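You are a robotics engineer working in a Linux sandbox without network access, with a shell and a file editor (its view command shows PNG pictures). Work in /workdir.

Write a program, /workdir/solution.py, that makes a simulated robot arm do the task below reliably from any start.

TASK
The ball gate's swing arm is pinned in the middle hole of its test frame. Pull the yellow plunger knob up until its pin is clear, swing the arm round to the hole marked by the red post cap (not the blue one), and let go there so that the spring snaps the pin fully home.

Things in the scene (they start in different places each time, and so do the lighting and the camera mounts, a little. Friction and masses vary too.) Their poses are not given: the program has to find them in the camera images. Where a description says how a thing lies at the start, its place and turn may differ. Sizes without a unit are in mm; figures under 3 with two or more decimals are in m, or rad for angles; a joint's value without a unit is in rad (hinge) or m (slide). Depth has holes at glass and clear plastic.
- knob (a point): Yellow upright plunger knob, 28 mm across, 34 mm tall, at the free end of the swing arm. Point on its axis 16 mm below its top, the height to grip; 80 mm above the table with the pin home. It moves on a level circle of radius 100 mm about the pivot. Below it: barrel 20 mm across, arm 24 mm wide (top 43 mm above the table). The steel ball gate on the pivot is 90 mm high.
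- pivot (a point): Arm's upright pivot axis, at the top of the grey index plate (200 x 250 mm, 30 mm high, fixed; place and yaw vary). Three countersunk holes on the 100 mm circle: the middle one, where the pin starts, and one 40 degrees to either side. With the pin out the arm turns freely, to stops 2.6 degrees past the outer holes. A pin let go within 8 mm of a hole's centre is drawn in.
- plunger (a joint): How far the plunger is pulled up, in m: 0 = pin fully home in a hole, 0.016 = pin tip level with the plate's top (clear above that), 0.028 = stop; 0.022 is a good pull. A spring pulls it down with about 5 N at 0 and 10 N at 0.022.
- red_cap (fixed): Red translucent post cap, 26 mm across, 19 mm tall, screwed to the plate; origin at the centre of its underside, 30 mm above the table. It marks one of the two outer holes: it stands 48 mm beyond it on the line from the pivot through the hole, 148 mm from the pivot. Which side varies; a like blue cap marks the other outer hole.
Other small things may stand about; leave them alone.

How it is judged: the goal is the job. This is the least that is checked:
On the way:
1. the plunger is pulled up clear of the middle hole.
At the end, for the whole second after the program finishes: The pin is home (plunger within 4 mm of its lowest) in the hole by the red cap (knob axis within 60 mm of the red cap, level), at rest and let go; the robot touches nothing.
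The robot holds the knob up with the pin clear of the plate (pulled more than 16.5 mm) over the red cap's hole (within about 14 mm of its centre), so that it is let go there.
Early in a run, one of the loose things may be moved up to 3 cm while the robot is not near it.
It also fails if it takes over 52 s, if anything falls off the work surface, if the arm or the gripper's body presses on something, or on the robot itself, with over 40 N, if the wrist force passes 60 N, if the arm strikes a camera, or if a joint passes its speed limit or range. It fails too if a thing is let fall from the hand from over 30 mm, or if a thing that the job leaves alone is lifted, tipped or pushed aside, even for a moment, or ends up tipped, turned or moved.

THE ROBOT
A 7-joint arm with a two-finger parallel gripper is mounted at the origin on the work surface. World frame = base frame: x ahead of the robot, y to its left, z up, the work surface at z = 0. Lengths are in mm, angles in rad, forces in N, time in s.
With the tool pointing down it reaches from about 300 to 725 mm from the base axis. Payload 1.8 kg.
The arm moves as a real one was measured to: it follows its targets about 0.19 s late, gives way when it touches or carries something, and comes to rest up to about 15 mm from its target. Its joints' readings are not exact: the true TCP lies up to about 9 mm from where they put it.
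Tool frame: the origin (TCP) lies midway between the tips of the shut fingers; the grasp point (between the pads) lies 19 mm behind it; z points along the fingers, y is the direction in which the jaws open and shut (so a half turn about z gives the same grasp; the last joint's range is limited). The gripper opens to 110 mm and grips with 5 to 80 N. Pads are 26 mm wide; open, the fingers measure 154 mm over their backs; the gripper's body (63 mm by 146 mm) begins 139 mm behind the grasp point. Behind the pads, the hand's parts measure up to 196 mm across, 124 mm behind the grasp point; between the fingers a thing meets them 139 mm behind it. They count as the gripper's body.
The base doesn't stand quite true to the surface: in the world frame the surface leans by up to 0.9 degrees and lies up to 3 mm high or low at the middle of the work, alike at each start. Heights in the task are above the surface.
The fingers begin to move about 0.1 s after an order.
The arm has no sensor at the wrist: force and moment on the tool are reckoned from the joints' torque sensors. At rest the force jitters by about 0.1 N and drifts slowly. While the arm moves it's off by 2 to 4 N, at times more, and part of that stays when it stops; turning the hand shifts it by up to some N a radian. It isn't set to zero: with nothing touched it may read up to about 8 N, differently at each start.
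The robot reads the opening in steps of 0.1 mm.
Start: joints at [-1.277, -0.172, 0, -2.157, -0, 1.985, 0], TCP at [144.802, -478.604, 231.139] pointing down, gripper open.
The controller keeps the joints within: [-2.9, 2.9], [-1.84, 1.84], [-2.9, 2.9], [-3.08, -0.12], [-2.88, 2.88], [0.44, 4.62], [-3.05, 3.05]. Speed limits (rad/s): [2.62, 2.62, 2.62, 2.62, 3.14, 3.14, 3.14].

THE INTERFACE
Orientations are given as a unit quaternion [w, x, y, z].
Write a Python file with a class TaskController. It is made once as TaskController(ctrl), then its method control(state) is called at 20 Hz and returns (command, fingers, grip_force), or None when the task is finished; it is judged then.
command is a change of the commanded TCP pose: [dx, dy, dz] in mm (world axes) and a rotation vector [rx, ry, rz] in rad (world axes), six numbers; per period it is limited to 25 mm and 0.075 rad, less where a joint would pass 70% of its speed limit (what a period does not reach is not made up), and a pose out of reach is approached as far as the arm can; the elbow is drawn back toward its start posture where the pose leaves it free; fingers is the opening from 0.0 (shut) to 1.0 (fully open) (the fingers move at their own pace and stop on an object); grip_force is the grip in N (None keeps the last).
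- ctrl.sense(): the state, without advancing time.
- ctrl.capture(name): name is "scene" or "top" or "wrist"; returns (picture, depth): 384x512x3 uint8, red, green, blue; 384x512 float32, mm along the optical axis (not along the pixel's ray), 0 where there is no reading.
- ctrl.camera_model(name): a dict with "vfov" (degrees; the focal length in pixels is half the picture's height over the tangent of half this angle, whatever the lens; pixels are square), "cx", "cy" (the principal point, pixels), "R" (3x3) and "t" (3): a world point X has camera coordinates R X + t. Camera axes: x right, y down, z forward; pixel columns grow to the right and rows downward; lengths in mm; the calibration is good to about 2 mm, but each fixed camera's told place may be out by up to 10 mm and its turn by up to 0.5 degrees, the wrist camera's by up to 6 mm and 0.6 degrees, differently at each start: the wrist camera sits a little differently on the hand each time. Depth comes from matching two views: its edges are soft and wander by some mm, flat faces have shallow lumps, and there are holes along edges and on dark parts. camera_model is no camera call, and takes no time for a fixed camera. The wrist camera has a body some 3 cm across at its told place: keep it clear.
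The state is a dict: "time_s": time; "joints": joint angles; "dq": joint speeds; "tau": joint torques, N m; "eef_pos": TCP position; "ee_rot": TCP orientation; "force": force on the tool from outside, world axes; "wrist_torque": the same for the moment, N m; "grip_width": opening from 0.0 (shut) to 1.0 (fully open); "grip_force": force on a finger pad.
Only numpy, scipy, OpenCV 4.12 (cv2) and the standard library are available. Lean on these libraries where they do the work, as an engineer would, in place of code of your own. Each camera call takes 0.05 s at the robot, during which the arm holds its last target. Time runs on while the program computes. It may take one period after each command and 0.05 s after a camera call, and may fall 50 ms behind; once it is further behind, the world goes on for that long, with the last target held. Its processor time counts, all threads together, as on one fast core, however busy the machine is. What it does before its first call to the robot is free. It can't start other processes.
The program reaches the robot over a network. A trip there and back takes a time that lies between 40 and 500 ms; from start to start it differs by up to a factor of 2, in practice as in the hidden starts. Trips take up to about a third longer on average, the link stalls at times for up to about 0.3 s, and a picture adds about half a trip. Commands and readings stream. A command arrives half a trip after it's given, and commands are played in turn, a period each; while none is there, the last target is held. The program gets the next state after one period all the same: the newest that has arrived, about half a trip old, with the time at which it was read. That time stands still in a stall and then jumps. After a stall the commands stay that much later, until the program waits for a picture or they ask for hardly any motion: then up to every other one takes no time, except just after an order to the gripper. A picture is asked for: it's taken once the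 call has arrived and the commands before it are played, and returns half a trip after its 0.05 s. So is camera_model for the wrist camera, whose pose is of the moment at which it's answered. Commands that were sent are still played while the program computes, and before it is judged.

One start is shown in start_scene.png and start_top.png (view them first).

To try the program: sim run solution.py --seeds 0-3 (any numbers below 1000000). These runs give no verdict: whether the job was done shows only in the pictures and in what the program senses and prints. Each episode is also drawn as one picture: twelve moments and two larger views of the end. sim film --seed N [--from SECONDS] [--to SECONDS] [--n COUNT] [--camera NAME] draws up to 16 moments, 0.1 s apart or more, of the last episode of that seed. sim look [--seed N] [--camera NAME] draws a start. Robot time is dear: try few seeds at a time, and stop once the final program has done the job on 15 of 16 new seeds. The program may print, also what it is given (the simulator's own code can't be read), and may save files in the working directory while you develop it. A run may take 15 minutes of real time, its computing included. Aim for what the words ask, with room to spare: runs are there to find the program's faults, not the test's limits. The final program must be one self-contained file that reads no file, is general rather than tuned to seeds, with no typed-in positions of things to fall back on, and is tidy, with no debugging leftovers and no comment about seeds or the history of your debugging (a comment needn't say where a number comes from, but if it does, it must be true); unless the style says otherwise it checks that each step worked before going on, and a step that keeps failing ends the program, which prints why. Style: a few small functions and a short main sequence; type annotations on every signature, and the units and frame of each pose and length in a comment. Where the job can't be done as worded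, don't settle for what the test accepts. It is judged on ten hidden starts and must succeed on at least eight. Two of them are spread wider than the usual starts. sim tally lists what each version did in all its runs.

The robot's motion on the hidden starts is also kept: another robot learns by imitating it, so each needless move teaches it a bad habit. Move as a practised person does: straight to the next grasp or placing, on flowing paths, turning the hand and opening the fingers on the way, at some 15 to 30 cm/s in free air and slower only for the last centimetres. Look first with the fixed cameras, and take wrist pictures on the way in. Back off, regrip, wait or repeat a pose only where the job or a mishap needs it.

View /workdir/start_scene.png

View /workdir/start_top.png

```bash
cd /workdir; ls -la; sim --help; sim run --help; sim look --help; sim film --help; nproc
```

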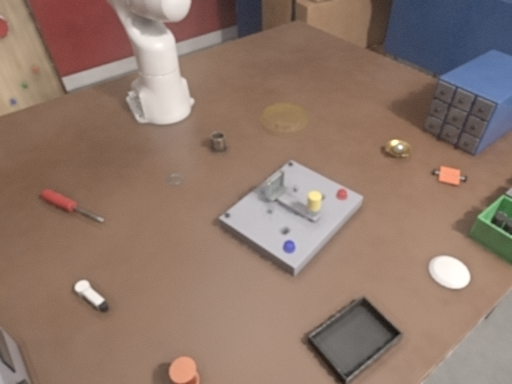

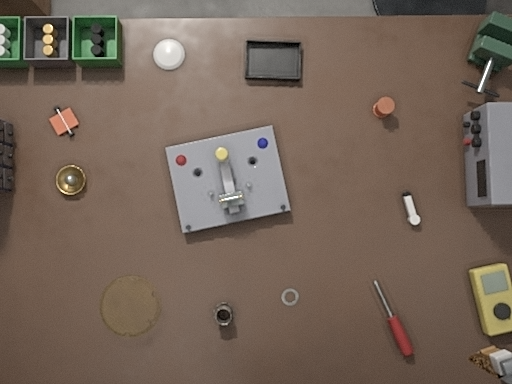

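```text
total 500
drwxr-xr-x  3 agent agent   4096 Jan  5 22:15 .
drwxr-xr-x 23 root  root    4096 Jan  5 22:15 ..
drwxr-xr-x  2 agent agent   4096 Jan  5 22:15 pics
-rw-r--r--  1 agent agent 238881 Jan  1  1970 start_scene.png
-rw-r--r--  1 agent agent 257223 Jan  1  1970 start_top.png
usage: sim [-h] {run,look,film,tally} ...

positional arguments:
  {run,look,film,tally}

options:
  -h, --help            show this help message and exit
usage: sim run [-h] [--seeds SEEDS] [--film] program

positional arguments:
  program

options:
  -h, --help     show this help message and exit
  --seeds SEEDS
  --film
usage: sim look [-h] [--seed SEED] [--camera CAMERA]

options:
  -h, --help       show this help message and exit
  --seed SEED
  --camera CAMERA
usage: sim film [-h] [--seed SEED] [--from START] [--to STOP] [--n N]
                [--camera CAMERA]

options:
  -h, --help       show this help message and exit
  --seed SEED
  --from START
  --to STOP
  --n N
  --camera CAMERA
4
```

```bash
cd /workdir; mkdir -p d; cat > grab.py <<'E'
import numpy as np, pickle, time, os
class TaskController:
    def __init__(s, ctrl): s.c=ctrl
    def control(s, st):
        o={'st':st}
        for n in ('top','scene','wrist'):
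            o[n]=(*s.c.capture(n), s.c.camera_model(n)); print(n, s.c.sense()['time_s'])
        print(st, [o[n][2] for n in ('top','scene','wrist')])
        pickle.dump(o,open('/workdir/d/g_%d.pkl'%int(time.time()*1000),'wb'))
        return None
E
sim run grab.py --seeds 0-5; ls d pics
```

```text
seed 0: ran (2.54 s)
  peaks (forces smoothed over 0.04 s; joint_speed as a share of its limit): {'wrist_N': 0.07, 'joint_speed': 0.0}
  printed:
    top 0.25
    scene 0.6167
    wrist 1.15
    {'time_s': 0.0, 'joints': array([-1.27700255e+00, -1.72543436e-01,  2.35094086e-04, -2.15579975e+00,
            1.05514457e-08,  1.98526489e+00,  1.93065387e-05]), 'dq': array([-2.84695098e-03, -8.83176201e-05, -1.76733870e-03,  4.24688613e-04,
            1.40549468e-03,  3.30399757e-03, -2.87853810e-04]), 'tau': array([ -1.61085185, -28.41008894,  -1.77372366,  27.52134043,
             0.397799  ,   3.48544239,   0.12172903]), 'eef_pos': array([ 145.07036353, -479.10731945,  231.99904314]), 'ee_rot': array([ 6.14647076e-04,  8.03052754e-01, -5.95907094e-01,  7.94480836e-04]), 'force': array([ 2.10255577,  2.43826406, -3.98184525]), 'wrist_torque': array([ 0.39777153, -0.15422978,  0.11436015]), 'grip_force': 0.0, 'grip_width': 0.9995294117647058} [{'vfov': 39.53375712595275, 'cx': 248.98677105241157, 'cy': 190.94968220879355, 'R': array([[ 0.00824842, -0.99982533, -0.01677099],
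           [-0.99729188, -0.00699948, -0.07321145],
           [ 0.07308127,  0.01732946, -0.99717542]]), 't': array([ -49.7859375 ,  542.8625761 , 1192.97139641])}, {'vfov': 51.757898576879555, 'cx': 262.18615737935755, 'cy': 195.42055661775296, 'R': array([[ 0.64791465,  0.76152943,  0.01671899],
           [ 0.52971961, -0.43469957, -0.7283086 ],
           [-0.5473607 ,  0.48073819, -0.68504529]]), 't': array([-303.48513338, -249.04343497, 1198.44421189])}, {'vfov': 50.51652606708022, 'cx': 249.63666736700299, 'cy': 187.14757207486997, 'R': array([[-9.57381852e-01, -2.88824615e-01,  5.75090814e-04],
           [-2.81976323e-01,  9.35108798e-01,  2.14618006e-01],
           [-6.25247355e-02,  2.05309222e-01, -9.76697896e-01]]), 't': array([-14.10167762, 461.2947928 , 565.45409912])}]
seed 1: ran (2.55 s)
  peaks (forces smoothed over 0.04 s; joint_speed as a share of its limit): {'wrist_N': 0.07, 'joint_speed': 0.0}
  printed:
    top 0.2333
    scene 0.6083
    wrist 1.1417
    {'time_s': 0.0, 'joints': array([-1.27699014e+00, -1.72532070e-01,  2.17796952e-04, -2.15581210e+00,
            3.51425648e-06,  1.98529769e+00, -5.20896621e-06]), 'dq': array([-0.0024753 ,  0.00085554,  0.00308158,  0.00262336,  0.00172452,
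            0.00137484,  0.00044028]), 'tau': array([ 4.17434723e-01, -2.73021408e+01,  2.72607283e-01,  2.48735398e+01,
            8.34810861e-01,  2.35087814e+00, -4.75947167e-03]), 'eef_pos': array([ 145.07083039, -479.11241007,  231.99041668]), 'ee_rot': array([ 6.14886774e-04,  8.03058253e-01, -5.95899676e-01,  7.99965184e-04]), 'force': array([-0.07972894, -3.46727708, -1.05760677]), 'wrist_torque': array([-0.00252115, -0.00425386, -0.00720016]), 'grip_force': 0.0, 'grip_width': 0.9995294117647058} [{'vfov': 39.53375712595275, 'cx': 248.98677105241157, 'cy': 190.94968220879355, 'R': array([[ 0.01448908, -0.99987135,  0.00688077],
           [-0.99697875, -0.01497167, -0.07621821],
           [ 0.07631142, -0.00575565, -0.99706742]]), 't': array([ -58.94560548,  539.02894686, 1169.51700963])}, {'vfov': 51.757898576879555, 'cx': 262.18615737935755, 'cy': 195.42055661775296, 'R': array([[ 6.71035040e-01,  7.41425540e-01, -3.78021617e-04],
           [ 5.34151944e-01, -4.83793346e-01, -6.93271735e-01],
           [-5.14192255e-01,  4.65007706e-01, -7.20676181e-01]]), 't': array([-331.14964061, -282.18143094, 1161.9655589 ])}, {'vfov': 50.51652606708022, 'cx': 249.63666736700299, 'cy': 187.14757207486997, 'R': array([[-9.57381894e-01, -2.88824477e-01,  5.75197555e-04],
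           [-2.81976167e-01,  9.35108852e-01,  2.14617976e-01],
           [-6.25247968e-02,  2.05309172e-01, -9.76697903e-01]]), 't': array([-14.10076465, 461.29305778, 565.46123272])}]
seed 2: ran (2.64 s)
  peaks (forces smoothed over 0.04 s; joint_speed as a share of its limit): {'wrist_N': 0.07, 'joint_speed': 0.0}
  printed:
    top 0.2583
    scene 0.6083
    wrist 1.2333
    {'time_s': 0.0, 'joints': array([-1.27697345e+00, -1.72531645e-01,  2.25774082e-04, -2.15580091e+00,
           -9.97994826e-06,  1.98530764e+00,  3.05691455e-06]), 'dq': array([ 1.27888860e-03,  1.86958179e-03,  1.86059780e-03, -1.42816306e-03,
            1.41077971e-03,  7.80328827e-05, -3.45346395e-04]), 'tau': array([-2.25059288e-02, -2.82127126e+01, -1.37546012e-01,  2.66675191e+01,
            5.17829404e-01,  2.89223452e+00,  2.30120329e-02]), 'eef_pos': array([ 145.08117684, -479.11783764,  231.99638578]), 'ee_rot': array([ 6.26557125e-04,  8.03064714e-01, -5.95890952e-01,  8.04203274e-04]), 'force': array([-0.1715327 , -0.38165638, -3.72124404]), 'wrist_torque': array([ 0.07327488, -0.28473817,  0.02402585]), 'grip_force': 0.0, 'grip_width': 0.9995294117647058} [{'vfov': 39.53375712595275, 'cx': 248.98677105241157, 'cy': 190.94968220879355, 'R': array([[ 0.00171816, -0.99887532, -0.04738288],
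           [-0.99748953,  0.00164247, -0.07079501],
           [ 0.07079321,  0.04738557, -0.99636486]]), 't': array([ -18.01638177,  535.19233057, 1180.06820771])}, {'vfov': 51.757898576879555, 'cx': 262.18615737935755, 'cy': 195.42055661775296, 'R': array([[ 0.66881115,  0.74300154,  0.02530535],
           [ 0.52564552, -0.44853968, -0.7228478 ],
           [-0.52572657,  0.49675031, -0.69054377]]), 't': array([-340.51916762, -232.89112372, 1151.93772991])}, {'vfov': 50.51652606708022, 'cx': 249.63666736700299, 'cy': 187.14757207486997, 'R': array([[-9.57381846e-01, -2.88824636e-01,  5.75225065e-04],
           [-2.81976324e-01,  9.35108828e-01,  2.14617877e-01],
           [-6.25248283e-02,  2.05309059e-01, -9.76697925e-01]]), 't': array([-14.09906856, 461.2820718 , 565.46679564])}]
seed 3: ran (2.44 s)
  peaks (forces smoothed over 0.04 s; joint_speed as a share of its limit): {'wrist_N': 0.07, 'joint_speed': 0.0}
  printed:
    top 0.2333
    scene 0.5417
    wrist 1.05
    {'time_s': 0.0, 'joints': array([-1.27698548e+00, -1.72533877e-01,  2.13386004e-04, -2.15580232e+00,
            2.02074259e-05,  1.98529116e+00,  6.96794445e-06]), 'dq': array([-4.77524372e-05,  2.37118201e-03, -1.64045511e-04, -8.36416002e-04,
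            1.79461018e-04, -2.10072599e-03, -6.76780816e-04]), 'tau': array([ -1.01647239, -25.42198134,  -1.2011076 ,  24.21366308,
             0.5979027 ,   2.4575455 ,   0.06932005]), 'eef_pos': array([ 145.0761864 , -479.11295982,  231.99537298]), 'ee_rot': array([ 6.09945128e-04,  8.03052720e-01, -5.95907129e-01,  8.06777590e-04]), 'force': array([1.49832145, 0.75231998, 1.62113933]), 'wrist_torque': array([-0.01861146, -0.10693234,  0.05905005]), 'grip_force': 0.0, 'grip_width': 0.9995294117647058} [{'vfov': 39.53375712595275, 'cx': 248.98677105241157, 'cy': 190.94968220879355, 'R': array([[ 0.01508441, -0.99970711, -0.01892483],
           [-0.99934144, -0.01444878, -0.03328553],
           [ 0.03300234,  0.01941446, -0.99926669]]), 't': array([ -62.20010443,  518.79924942, 1229.60215254])}, {'vfov': 51.757898576879555, 'cx': 262.18615737935755, 'cy': 195.42055661775296, 'R': array([[ 0.64512667,  0.76403283,  0.00808788],
           [ 0.53398614, -0.44326045, -0.7199854 ],
           [-0.54650744,  0.4688006 , -0.69394208]]), 't': array([-310.36423575, -249.23117592, 1172.4728339 ])}, {'vfov': 50.51652606708022, 'cx': 249.63666736700299, 'cy': 187.14757207486997, 'R': array([[-9.57381914e-01, -2.88824410e-01,  5.75228293e-04],
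           [-2.81976096e-01,  9.35108874e-01,  2.14617974e-01],
           [-6.25248107e-02,  2.05309166e-01, -9.76697903e-01]]), 't': array([-14.10085292, 461.2907506 , 565.45778984])}]
seed 4: ran (2.85 s)
  peaks (forces smoothed over 0.04 s; joint_speed as a share of its limit): {'wrist_N': 0.07, 'joint_speed': 0.0}
  printed:
    top 0.3083
    scene 0.725
    wrist 1.425
    {'time_s': 0.0, 'joints': array([-1.27698722e+00, -1.72531547e-01,  2.22271676e-04, -2.15579237e+00,
            6.10152417e-06,  1.98529031e+00, -1.99473435e-05]), 'dq': array([-0.00104025, -0.00016436, -0.00082928,  0.00102409,  0.00115421,
           -0.00106343, -0.00068337]), 'tau': array([  2.00226362, -26.77867643,   1.79366419,  25.50426584,
             1.76968062,   2.7387547 ,   0.21573753]), 'eef_pos': array([ 145.07664865, -479.11669801,  231.99884165]), 'ee_rot': array([ 6.17769186e-04,  8.03064515e-01, -5.95891228e-01,  8.05186766e-04]), 'force': array([-4.58900509, -1.07366876, -0.99157233]), 'wrist_torque': array([-0.19246538,  0.65022637,  0.22758228]), 'grip_force': 0.0, 'grip_width': 0.9995294117647058} [{'vfov': 39.53375712595275, 'cx': 248.98677105241157, 'cy': 190.94968220879355, 'R': array([[-0.02994524, -0.99938019, -0.01850705],
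           [-0.99697352,  0.03119184, -0.07121007],
           [ 0.0717432 ,  0.01631864, -0.99728963]]), 't': array([ -37.46772746,  554.97205878, 1193.53606457])}, {'vfov': 51.757898576879555, 'cx': 262.18615737935755, 'cy': 195.42055661775296, 'R': array([[ 0.60180296,  0.79832987,  0.02241888],
           [ 0.53350647, -0.38096581, -0.75513965],
           [-0.59430972,  0.4664059 , -0.65518051]]), 't': array([-268.2050415 , -218.22025942, 1210.33916447])}, {'vfov': 50.51652606708022, 'cx': 249.63666736700299, 'cy': 187.14757207486997, 'R': array([[-9.57381850e-01, -2.88824624e-01,  5.75137539e-04],
           [-2.81976320e-01,  9.35108794e-01,  2.14618029e-01],
           [-6.25247875e-02,  2.05309230e-01, -9.76697891e-01]]), 't': array([-14.10105068, 461.29608196, 565.4624884 ])}]
seed 5: ran (2.48 s)
  peaks (forces smoothed over 0.04 s; joint_speed as a share of its limit): {'wrist_N': 0.07, 'joint_speed': 0.0}
  printed:
    top 0.2167
    scene 0.5667
    wrist 1.0833
    {'time_s': 0.0, 'joints': array([-1.27698454e+00, -1.72544699e-01,  2.19046619e-04, -2.15582123e+00,
            8.45767811e-06,  1.98527473e+00, -2.37039462e-05]), 'dq': array([-0.00155201, -0.00128863,  0.00111037,  0.00038507,  0.00129973,
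           -0.00375978, -0.00215691]), 'tau': array([  0.6295603 , -26.21391741,   0.40287874,  24.0277692 ,
             1.04079429,   1.57163864,  -0.31713247]), 'eef_pos': array([ 145.07234616, -479.10086028,  231.99037581]), 'ee_rot': array([ 6.07359626e-04,  8.03065215e-01, -5.95890311e-01,  7.93427624e-04]), 'force': array([-0.10881475, -2.62528224, -0.75441404]), 'wrist_torque': array([-0.91842526,  0.13340961, -0.32232844]), 'grip_force': 0.0, 'grip_width': 0.9995294117647058} [{'vfov': 39.53375712595275, 'cx': 248.98677105241157, 'cy': 190.94968220879355, 'R': array([[-0.00960421, -0.99990735, -0.00964653],
           [-0.99790062,  0.01020193, -0.06395523],
           [ 0.06404772,  0.00901204, -0.99790614]]), 't': array([ -50.5482434 ,  533.87033214, 1206.9874214 ])}, {'vfov': 51.757898576879555, 'cx': 262.18615737935755, 'cy': 195.42055661775296, 'R': array([[ 0.63672277,  0.77106403,  0.00666154],
           [ 0.53084844, -0.43206095, -0.72905643],
           [-0.559271  ,  0.4677431 , -0.68442118]]), 't': array([-308.93762592, -249.11937425, 1197.38191491])}, {'vfov': 50.51652606708022, 'cx': 249.63666736700299, 'cy': 187.14757207486997, 'R': array([[-9.57381872e-01, -2.88824550e-01,  5.75185141e-04],
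           [-2.81976231e-01,  9.35108795e-01,  2.14618143e-01],
           [-6.25248494e-02,  2.05309331e-01, -9.76697866e-01]]), 't': array([-14.09953485, 461.28272386, 565.46211217])}]
6 run
d:
g_1799187383504.pkl
g_1799187383671.pkl
g_1799187383709.pkl
g_1799187383757.pkl
g_1799187386651.pkl
g_1799187386852.pkl

pics:
```

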